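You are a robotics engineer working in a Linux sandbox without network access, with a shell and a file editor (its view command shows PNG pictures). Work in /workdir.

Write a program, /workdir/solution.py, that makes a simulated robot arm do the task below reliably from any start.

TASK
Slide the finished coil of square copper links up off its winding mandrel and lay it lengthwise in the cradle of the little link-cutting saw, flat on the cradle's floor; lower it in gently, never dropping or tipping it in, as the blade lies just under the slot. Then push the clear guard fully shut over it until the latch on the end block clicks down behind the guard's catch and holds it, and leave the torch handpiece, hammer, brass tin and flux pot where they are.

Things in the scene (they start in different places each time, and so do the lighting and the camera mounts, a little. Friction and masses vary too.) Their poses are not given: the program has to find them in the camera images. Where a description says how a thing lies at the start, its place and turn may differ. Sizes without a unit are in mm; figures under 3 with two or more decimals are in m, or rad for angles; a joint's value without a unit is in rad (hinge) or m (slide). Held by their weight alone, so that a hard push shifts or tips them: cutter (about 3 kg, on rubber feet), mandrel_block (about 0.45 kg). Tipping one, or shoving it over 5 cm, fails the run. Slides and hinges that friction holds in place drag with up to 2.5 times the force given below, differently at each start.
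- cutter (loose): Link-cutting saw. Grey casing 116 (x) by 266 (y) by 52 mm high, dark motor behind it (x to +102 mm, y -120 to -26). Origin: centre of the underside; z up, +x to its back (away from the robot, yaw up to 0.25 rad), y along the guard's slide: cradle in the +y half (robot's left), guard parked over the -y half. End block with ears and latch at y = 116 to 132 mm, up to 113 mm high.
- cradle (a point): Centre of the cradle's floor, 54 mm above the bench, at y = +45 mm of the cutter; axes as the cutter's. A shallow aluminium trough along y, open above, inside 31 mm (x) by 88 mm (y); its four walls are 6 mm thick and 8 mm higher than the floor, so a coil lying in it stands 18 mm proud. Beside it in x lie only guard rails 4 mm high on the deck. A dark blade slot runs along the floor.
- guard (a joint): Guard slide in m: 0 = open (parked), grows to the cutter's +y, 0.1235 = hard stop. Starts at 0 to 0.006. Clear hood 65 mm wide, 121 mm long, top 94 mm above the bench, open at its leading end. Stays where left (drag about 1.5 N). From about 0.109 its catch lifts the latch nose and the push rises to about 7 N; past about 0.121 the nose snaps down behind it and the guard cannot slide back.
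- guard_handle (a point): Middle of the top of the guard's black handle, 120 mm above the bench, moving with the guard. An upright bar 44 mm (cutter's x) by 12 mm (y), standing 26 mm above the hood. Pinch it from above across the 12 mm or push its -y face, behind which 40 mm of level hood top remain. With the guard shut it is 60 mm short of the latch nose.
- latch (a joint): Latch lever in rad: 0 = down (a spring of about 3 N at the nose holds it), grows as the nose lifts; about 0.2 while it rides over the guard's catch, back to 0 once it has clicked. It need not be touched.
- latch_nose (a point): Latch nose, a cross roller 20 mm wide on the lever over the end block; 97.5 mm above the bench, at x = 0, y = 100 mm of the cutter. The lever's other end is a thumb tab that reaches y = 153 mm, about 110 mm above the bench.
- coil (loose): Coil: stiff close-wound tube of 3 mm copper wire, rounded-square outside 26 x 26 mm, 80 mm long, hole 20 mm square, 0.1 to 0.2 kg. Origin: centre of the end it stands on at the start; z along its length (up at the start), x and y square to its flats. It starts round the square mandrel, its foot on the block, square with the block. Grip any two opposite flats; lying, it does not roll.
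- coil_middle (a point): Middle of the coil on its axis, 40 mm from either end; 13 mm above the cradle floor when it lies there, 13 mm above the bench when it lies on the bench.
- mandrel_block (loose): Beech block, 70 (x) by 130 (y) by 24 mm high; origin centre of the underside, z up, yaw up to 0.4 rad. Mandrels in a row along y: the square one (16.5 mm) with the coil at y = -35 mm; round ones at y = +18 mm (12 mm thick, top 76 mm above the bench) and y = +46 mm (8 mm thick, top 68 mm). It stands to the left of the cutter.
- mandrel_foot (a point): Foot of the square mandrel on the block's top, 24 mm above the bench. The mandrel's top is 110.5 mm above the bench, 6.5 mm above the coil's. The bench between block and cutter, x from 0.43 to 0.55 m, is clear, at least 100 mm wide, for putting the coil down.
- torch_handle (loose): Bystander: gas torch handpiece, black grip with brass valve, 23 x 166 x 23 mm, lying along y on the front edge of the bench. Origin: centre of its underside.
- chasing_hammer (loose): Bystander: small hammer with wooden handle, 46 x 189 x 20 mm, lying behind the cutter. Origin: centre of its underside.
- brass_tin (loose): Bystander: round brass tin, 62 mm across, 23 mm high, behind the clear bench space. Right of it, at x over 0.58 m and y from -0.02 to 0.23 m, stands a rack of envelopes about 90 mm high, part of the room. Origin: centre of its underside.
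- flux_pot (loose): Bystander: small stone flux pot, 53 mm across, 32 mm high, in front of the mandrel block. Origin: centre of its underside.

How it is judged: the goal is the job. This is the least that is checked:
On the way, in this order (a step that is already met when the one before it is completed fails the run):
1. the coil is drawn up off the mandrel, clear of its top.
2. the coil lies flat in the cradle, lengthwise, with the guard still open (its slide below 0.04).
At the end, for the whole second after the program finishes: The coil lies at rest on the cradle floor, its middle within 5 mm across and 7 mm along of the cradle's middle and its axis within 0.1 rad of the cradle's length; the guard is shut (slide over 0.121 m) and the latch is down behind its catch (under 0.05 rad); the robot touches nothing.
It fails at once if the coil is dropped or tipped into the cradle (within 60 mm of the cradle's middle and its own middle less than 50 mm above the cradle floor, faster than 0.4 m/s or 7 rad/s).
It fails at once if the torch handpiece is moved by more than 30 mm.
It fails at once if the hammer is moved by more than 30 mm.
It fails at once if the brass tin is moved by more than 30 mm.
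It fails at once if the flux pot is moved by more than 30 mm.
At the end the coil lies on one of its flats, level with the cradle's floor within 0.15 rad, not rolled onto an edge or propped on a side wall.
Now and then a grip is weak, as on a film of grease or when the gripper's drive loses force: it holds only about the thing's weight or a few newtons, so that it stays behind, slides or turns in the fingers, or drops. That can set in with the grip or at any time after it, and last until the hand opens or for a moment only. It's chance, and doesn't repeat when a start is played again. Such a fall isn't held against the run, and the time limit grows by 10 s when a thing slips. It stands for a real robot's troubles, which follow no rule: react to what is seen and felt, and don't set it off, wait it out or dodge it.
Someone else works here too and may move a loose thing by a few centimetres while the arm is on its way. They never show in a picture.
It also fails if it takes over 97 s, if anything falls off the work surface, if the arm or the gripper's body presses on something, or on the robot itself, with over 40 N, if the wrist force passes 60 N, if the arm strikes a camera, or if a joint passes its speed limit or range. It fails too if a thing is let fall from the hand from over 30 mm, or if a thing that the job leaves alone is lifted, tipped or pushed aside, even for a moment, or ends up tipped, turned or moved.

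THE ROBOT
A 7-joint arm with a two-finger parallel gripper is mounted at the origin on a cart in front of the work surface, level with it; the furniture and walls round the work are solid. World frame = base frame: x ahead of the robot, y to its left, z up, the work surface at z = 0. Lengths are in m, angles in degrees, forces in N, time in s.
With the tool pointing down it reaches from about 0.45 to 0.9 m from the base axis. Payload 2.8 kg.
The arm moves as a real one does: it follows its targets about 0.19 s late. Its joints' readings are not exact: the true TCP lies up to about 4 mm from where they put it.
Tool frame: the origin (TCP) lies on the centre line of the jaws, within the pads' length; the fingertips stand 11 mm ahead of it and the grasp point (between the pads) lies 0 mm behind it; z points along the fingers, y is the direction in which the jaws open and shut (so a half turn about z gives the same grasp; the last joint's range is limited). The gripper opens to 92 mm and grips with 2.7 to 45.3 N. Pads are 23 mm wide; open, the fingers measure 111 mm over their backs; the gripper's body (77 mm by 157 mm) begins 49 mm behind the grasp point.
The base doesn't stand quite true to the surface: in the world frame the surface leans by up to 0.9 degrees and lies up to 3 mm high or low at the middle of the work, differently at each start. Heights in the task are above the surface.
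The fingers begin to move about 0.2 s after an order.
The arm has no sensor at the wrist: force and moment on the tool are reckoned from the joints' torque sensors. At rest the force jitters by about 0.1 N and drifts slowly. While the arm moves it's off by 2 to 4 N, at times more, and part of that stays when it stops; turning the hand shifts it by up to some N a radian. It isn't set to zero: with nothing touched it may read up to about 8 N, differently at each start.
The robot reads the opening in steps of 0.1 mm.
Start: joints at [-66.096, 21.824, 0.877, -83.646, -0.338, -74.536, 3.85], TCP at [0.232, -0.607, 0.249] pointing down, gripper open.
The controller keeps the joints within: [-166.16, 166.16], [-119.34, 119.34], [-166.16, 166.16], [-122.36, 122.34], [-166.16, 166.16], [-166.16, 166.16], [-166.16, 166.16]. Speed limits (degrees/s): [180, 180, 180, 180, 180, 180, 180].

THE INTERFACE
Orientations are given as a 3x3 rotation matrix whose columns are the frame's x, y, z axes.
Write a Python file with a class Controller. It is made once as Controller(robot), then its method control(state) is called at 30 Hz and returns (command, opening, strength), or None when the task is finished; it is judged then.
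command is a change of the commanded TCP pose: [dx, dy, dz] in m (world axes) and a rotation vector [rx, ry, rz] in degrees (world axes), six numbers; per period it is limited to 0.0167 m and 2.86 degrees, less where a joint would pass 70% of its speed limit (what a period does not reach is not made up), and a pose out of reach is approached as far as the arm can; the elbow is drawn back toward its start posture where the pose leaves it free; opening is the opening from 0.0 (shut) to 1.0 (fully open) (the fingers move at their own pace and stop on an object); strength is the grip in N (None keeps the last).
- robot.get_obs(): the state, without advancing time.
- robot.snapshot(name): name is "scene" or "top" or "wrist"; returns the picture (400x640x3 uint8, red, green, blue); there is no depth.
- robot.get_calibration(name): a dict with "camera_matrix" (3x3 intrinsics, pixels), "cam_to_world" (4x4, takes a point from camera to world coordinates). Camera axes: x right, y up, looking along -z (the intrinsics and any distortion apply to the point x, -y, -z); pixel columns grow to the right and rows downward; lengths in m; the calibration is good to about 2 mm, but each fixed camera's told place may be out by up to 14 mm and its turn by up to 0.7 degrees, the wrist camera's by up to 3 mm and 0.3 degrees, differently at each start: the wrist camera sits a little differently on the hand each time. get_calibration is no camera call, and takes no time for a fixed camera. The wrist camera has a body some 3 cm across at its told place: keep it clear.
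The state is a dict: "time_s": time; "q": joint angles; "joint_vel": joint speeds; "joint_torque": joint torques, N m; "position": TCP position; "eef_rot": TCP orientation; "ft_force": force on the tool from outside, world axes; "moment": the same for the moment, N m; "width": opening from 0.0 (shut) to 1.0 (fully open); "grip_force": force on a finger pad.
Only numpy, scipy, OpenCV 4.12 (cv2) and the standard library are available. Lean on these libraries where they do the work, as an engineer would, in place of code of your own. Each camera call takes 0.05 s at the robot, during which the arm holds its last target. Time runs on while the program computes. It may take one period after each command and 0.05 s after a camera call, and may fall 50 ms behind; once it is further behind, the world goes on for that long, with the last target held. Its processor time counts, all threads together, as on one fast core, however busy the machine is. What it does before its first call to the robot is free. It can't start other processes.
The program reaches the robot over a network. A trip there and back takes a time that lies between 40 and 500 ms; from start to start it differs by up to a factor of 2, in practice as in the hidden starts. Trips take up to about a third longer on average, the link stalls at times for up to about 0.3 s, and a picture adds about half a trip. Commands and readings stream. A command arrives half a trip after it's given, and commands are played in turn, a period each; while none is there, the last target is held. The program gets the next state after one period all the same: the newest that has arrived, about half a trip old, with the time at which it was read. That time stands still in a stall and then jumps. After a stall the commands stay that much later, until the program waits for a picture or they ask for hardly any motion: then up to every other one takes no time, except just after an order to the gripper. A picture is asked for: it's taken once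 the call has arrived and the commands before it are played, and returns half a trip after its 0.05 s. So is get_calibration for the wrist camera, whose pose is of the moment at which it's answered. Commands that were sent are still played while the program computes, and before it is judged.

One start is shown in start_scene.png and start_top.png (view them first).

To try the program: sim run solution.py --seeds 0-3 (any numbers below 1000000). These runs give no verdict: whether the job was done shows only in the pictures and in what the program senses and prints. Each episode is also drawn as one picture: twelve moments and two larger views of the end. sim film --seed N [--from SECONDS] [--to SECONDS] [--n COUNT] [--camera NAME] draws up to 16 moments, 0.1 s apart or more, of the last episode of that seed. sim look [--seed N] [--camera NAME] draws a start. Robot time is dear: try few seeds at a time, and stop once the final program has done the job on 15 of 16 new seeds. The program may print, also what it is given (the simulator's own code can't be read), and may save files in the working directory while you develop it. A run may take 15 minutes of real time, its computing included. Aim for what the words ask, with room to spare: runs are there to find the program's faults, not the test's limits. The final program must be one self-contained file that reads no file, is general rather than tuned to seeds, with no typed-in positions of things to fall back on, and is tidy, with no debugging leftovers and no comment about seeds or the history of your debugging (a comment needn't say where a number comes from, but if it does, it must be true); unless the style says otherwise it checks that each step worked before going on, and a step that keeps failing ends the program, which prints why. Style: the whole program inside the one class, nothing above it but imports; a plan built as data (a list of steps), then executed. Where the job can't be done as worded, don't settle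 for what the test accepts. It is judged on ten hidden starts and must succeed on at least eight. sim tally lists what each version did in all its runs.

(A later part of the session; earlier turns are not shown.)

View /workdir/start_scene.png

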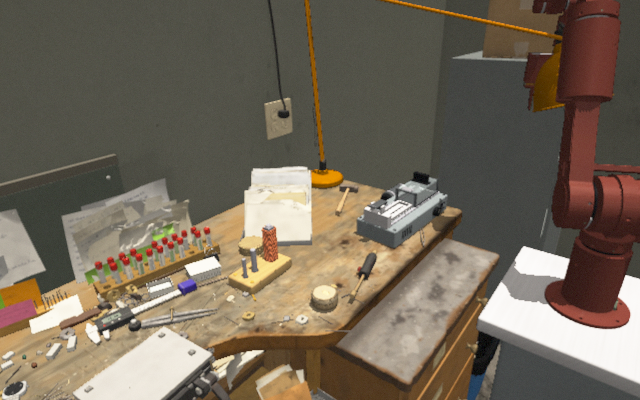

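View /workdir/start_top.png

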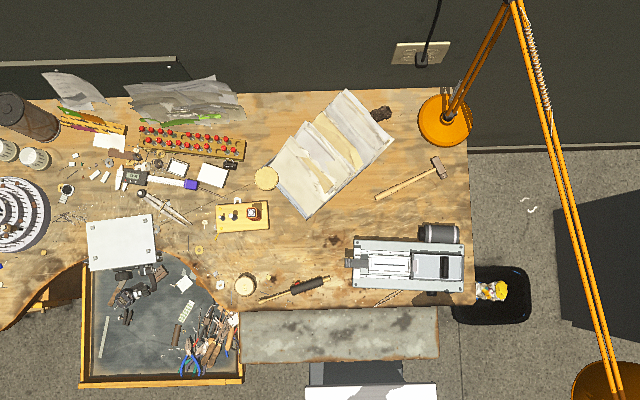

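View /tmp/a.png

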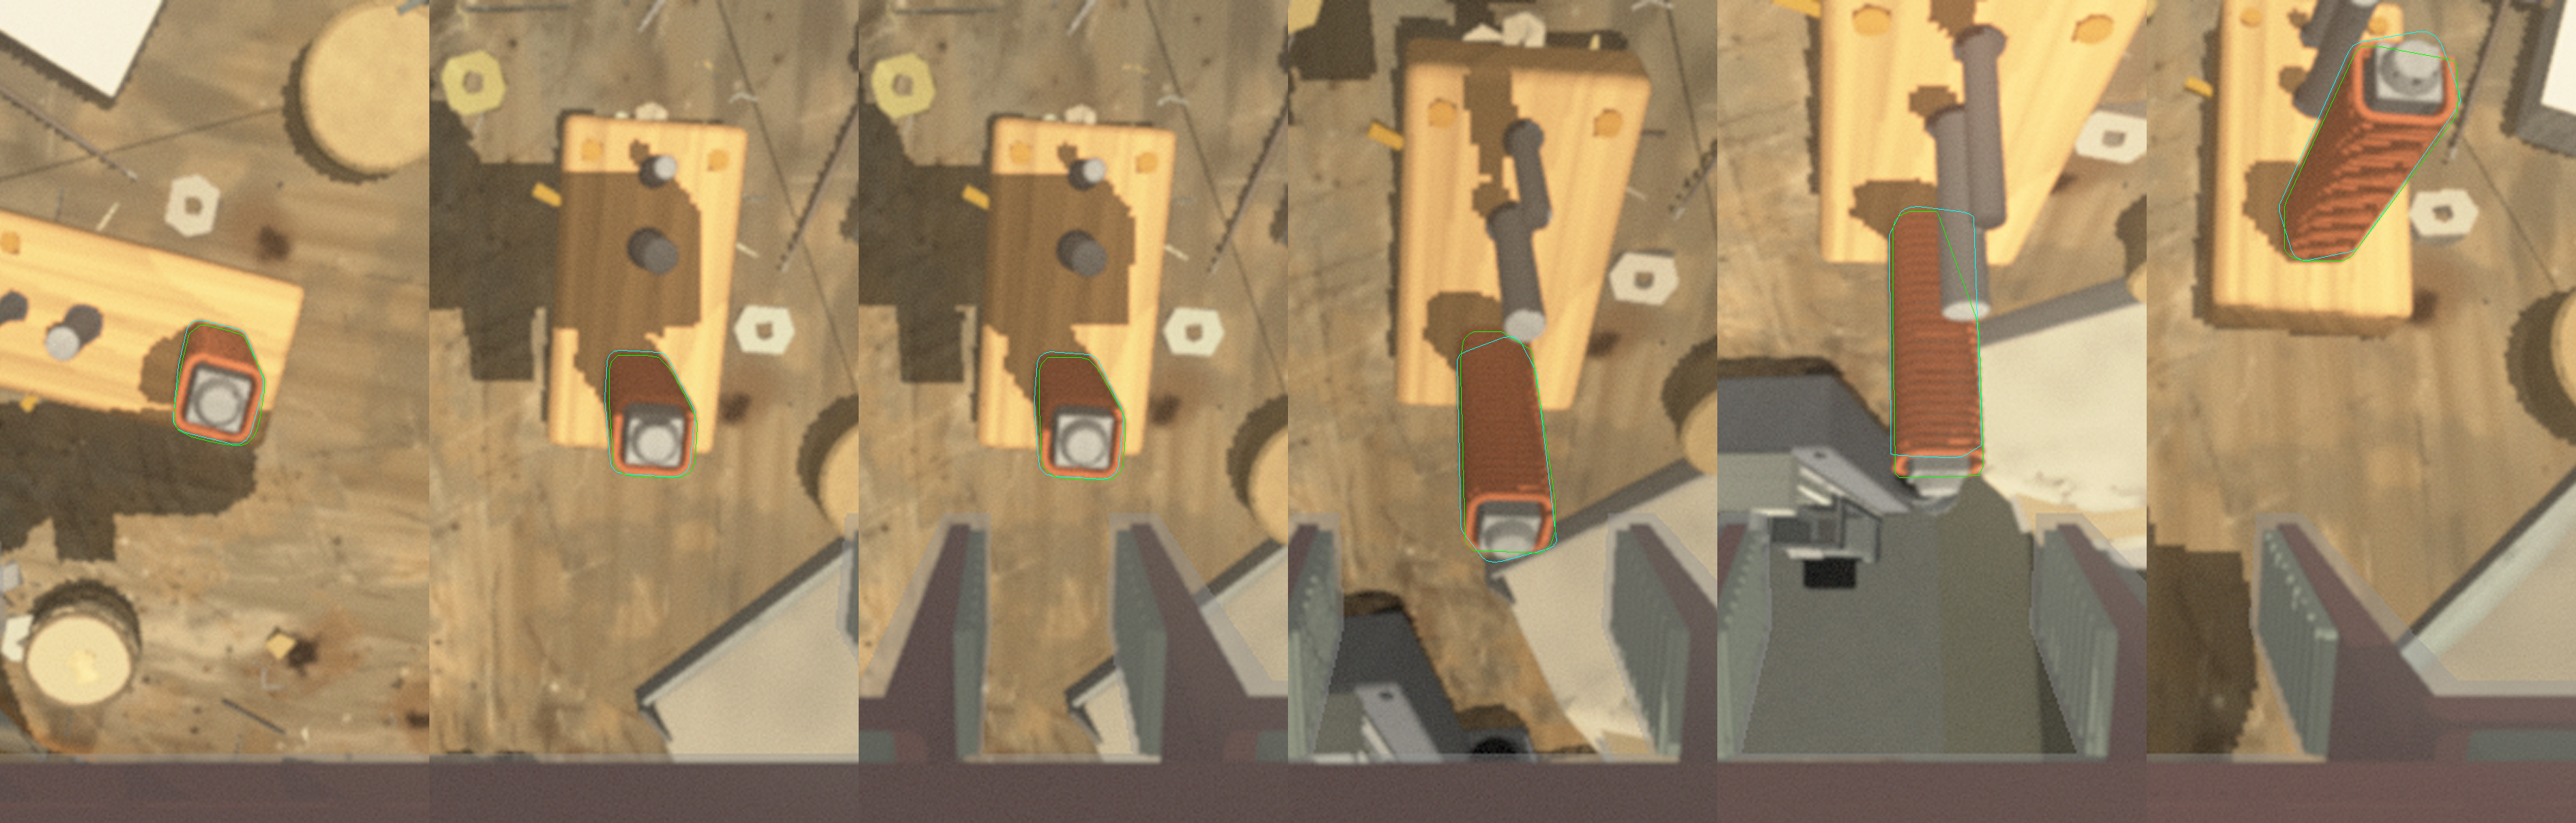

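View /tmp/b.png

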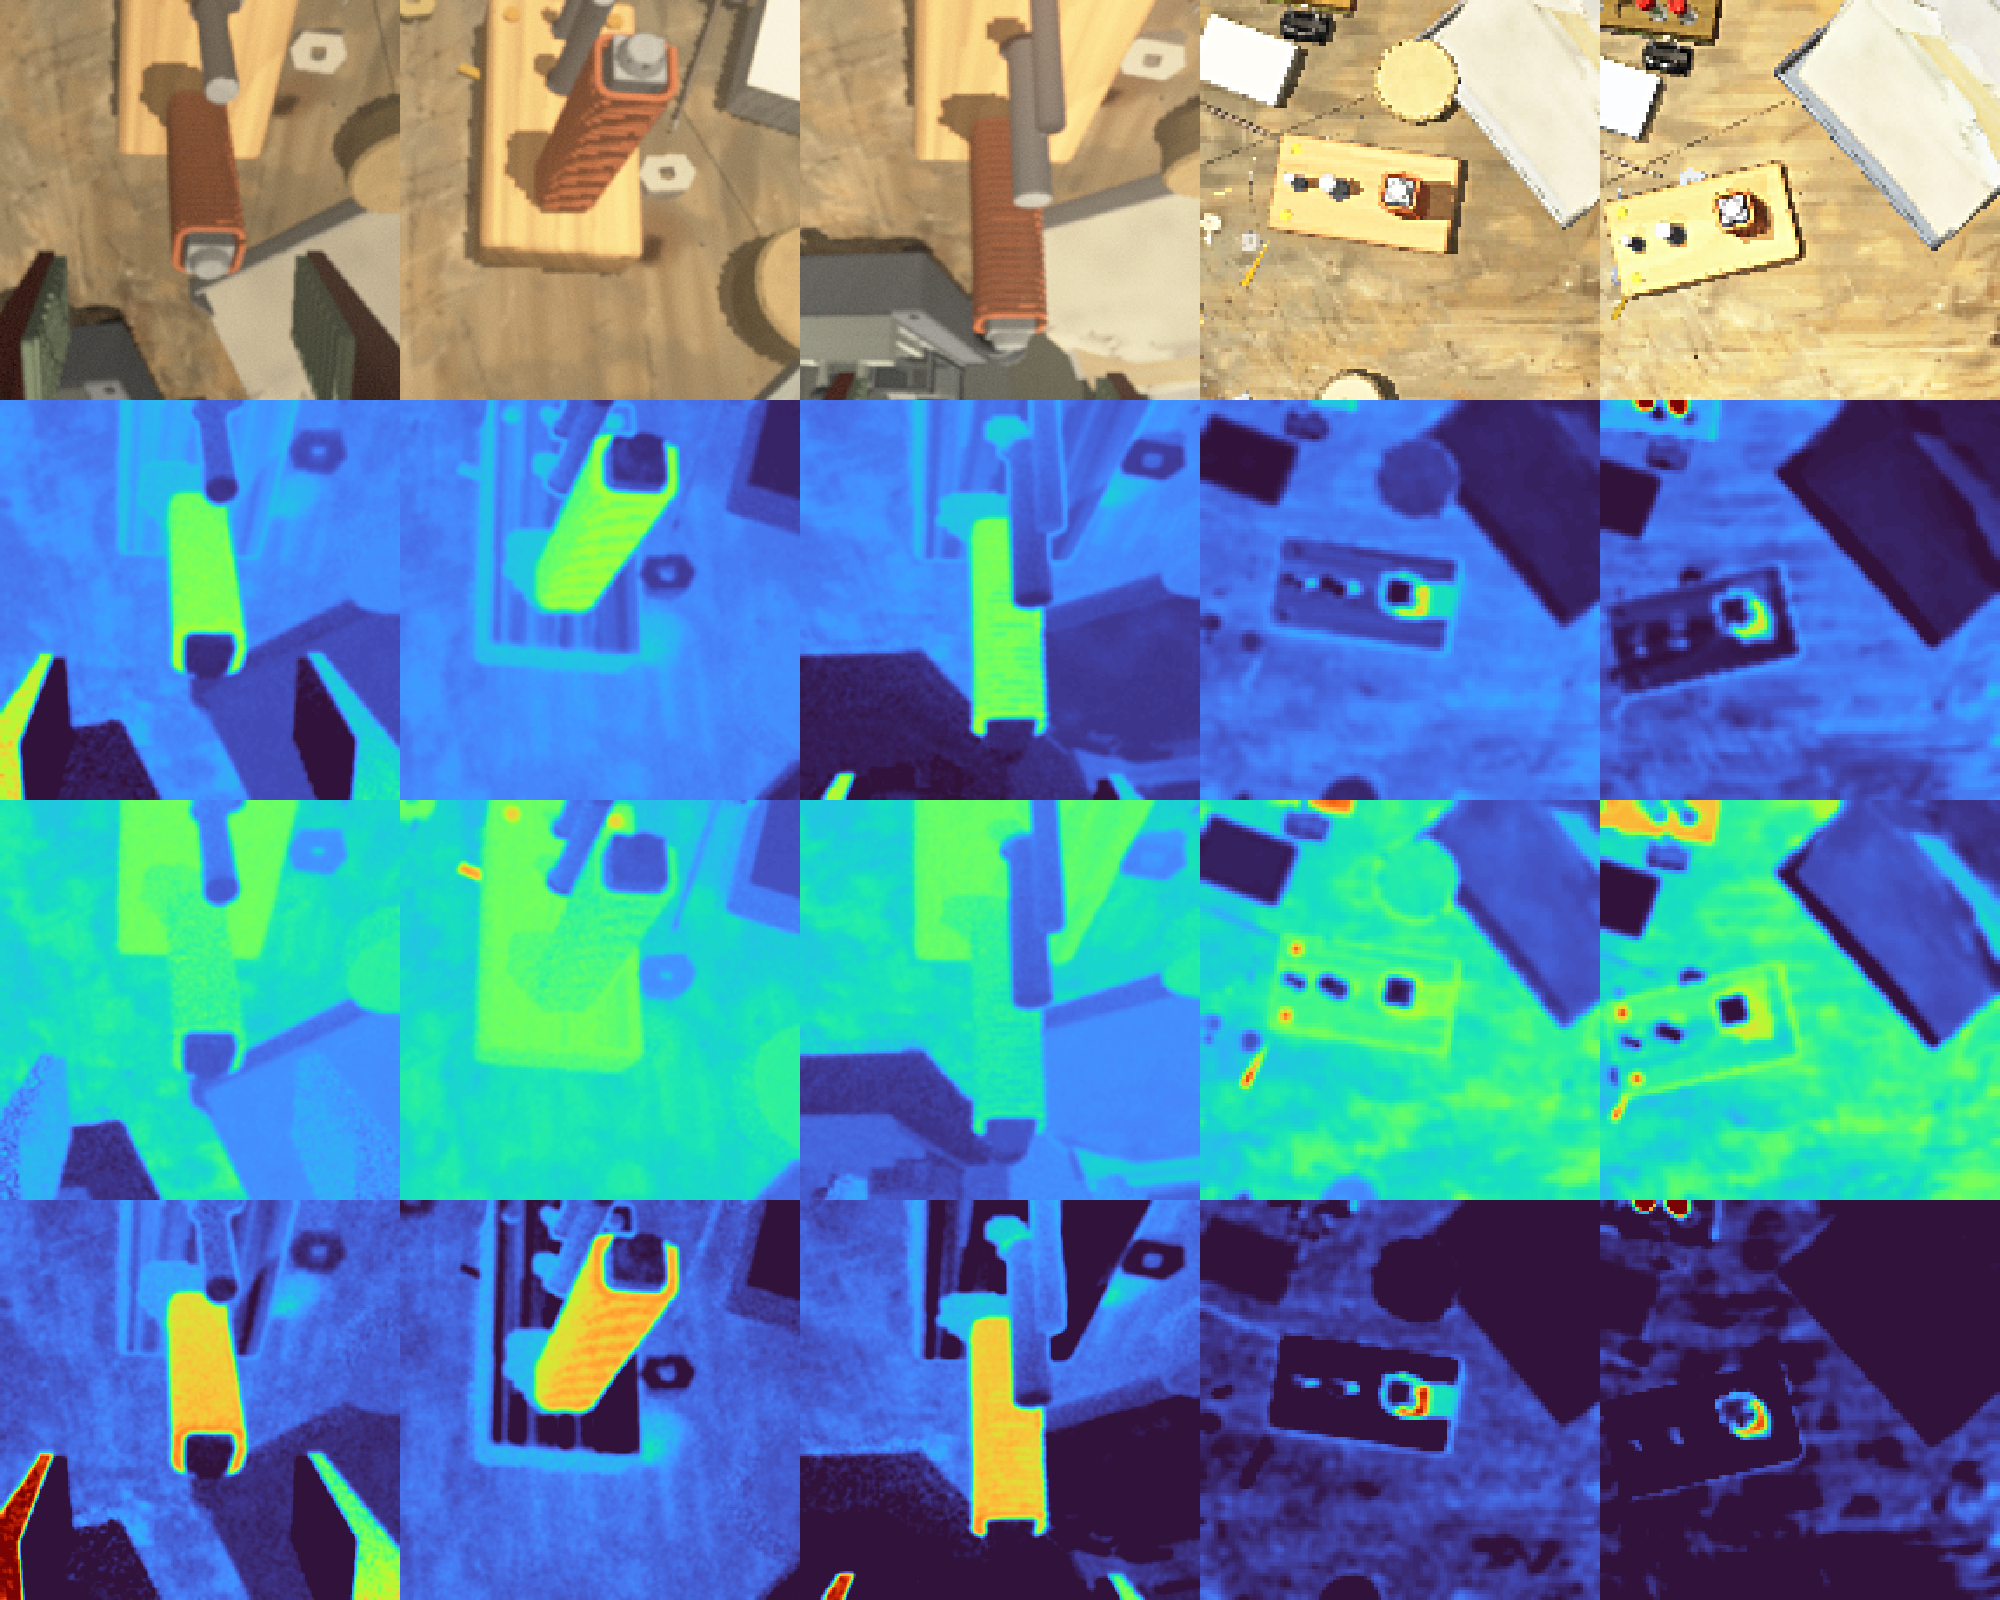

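```bash
cd /workdir; cat > dev/ba.py <<'E'
from dev.u import *
from scipy.optimize import least_squares
from scipy.spatial.transform import Rotation as Rot
def ba(ims,hands,M,K,d0,masks):
    sift=cv2.SIFT_create(contrastThreshold=.015);F=[]
    for im,m in zip(ims,masks):
        F.append(sift.detectAndCompute(cv2.cvtColor(im,cv2.COLOR_RGB2GRAY),m))
    pairs=[]
    n=len(ims)
    def cams(x):
        m=M.copy();m[:3,3]+=x[4:7];m[:3,:3]=Rot.from_rotvec(x[7:10]).as_matrix()@m[:3,:3];o=[]
        for i,H in enumerate(hands):
            e=np.eye(4);e[:3,3]=x[10+6*i:13+6*i];e[:3,:3]=Rot.from_rotvec(x[13+6*i:16+6*i]).as_matrix();o.append(H@e@m)
        return o
    def rays(x,T,p):
        q=(p-K[:2,2]-x[1:3]*100)/(K[0,0]*(1+x[0]));q=q*(1+x[3]*(q**2).sum(1,keepdims=True));d=np.c_[q[:,0],-q[:,1],-np.ones(len(q))]@T[:3,:3].T;return d/np.linalg.norm(d,axis=1,keepdims=True)
    def err(x,C,i,j,p,q):
        a=rays(x,C[i],p);b=rays(x,C[j],q);t=C[j][:3,3]-C[i][:3,3];t/=np.linalg.norm(t)
        na=np.cross(t,a);nb=np.cross(t,b);return (na*b).sum(1)/np.sqrt((na**2).sum(1)+(nb**2).sum(1))*367
    x=np.zeros(10+6*n);x[4:7]=d0;C=cams(x)
    for i in range(n):
        for j in range(i):
            if np.linalg.norm(C[i][:3,3]-C[j][:3,3])<.03:continue
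            m=[a for a,b in cv2.BFMatcher().knnMatch(F[i][1],F[j][1],k=2) if a.distance<.7*b.distance]
            if len(m)<8:continue
            p=np.array([F[i][0][a.queryIdx].pt for a in m])-.25;q=np.array([F[j][0][a.trainIdx].pt for a in m])-.25
            g=np.abs(err(x,C,i,j,p,q))<8
            if g.sum()>7:pairs.append((i,j,p[g],q[g]))
    print(len(pairs),sum(len(p[2]) for p in pairs))
    x0=x.copy()
    for name,s4 in(('told',[1e-5]*4),('f,c',[.03,.05,.05,1e-5]),('f,c,k',[.03,.05,.05,.1])):
        sg=np.r_[s4,[.0005]*3,[.003]*3,np.tile([.0005]*3+[.001]*3,n)]
        def f(z):
            x=x0+z*sg;C=cams(x);return np.concatenate([err(x,C,*p)/.4 for p in pairs]+[z])
        s=least_squares(f,0*x,loss='soft_l1',max_nfev=25);x=x0+s.x*sg;print(name,round(s.cost),x[:4]*[100,100,100,1],x[4:7]*1e3,np.degrees(x[7:10]),np.median(abs(s.fun))*.4)
if __name__=='__main__':
    log,P=pickle.load(open('dev/d/p1.pkl','rb'))
    H=np.eye(4);H[:3,:3]=P[2][3]['eef_rot'];H[:3,3]=P[2][3]['position'];M=np.linalg.inv(H)@P[2][2]['cam_to_world']
    I=[3,4,5,6,7,8,11,12,15];m=np.zeros((400,640),'u1');m[:235]=1;m[:300,:140]=1;m[:300,530:]=1
    ba([P[i][1] for i in I],[P[i][2]['cam_to_world']@np.linalg.inv(M) for i in I],M,P[2][2]['camera_matrix'],[.0007,.003,.0002],[m]*9)
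E
python3 -m dev.ba; python3 -c "
from dev.u import *
for o,d in starts()[:3]: print(d['top'][1]['camera_matrix'][:2].ravel(),d['wrist'][1].keys())"
```

```text
24 1186
told 614 [ 0.  0. -0.  0.] [0.9875 3.2724 0.3532] [0.1074 0.02   0.0511] 0.12893305826011384
f,c 609 [0.6087 0.8818 0.2228 0.    ] [1.1436 3.5864 0.0952] [0.0375 0.0466 0.0182] 0.1294202649171313
f,c,k 608 [0.6254 0.7893 0.3513 0.0024] [1.1521 3.609  0.1376] [0.0539 0.0242 0.0289] 0.12814715334049817
[557.8704   0.     323.4254   0.     557.8704 198.6146] dict_keys(['camera_matrix', 'cam_to_world'])
[557.8704   0.     323.4254   0.     557.8704 198.6146] dict_keys(['camera_matrix', 'cam_to_world'])
[557.8704   0.     323.4254   0.     557.8704 198.6146] dict_keys(['camera_matrix', 'cam_to_world'])
```

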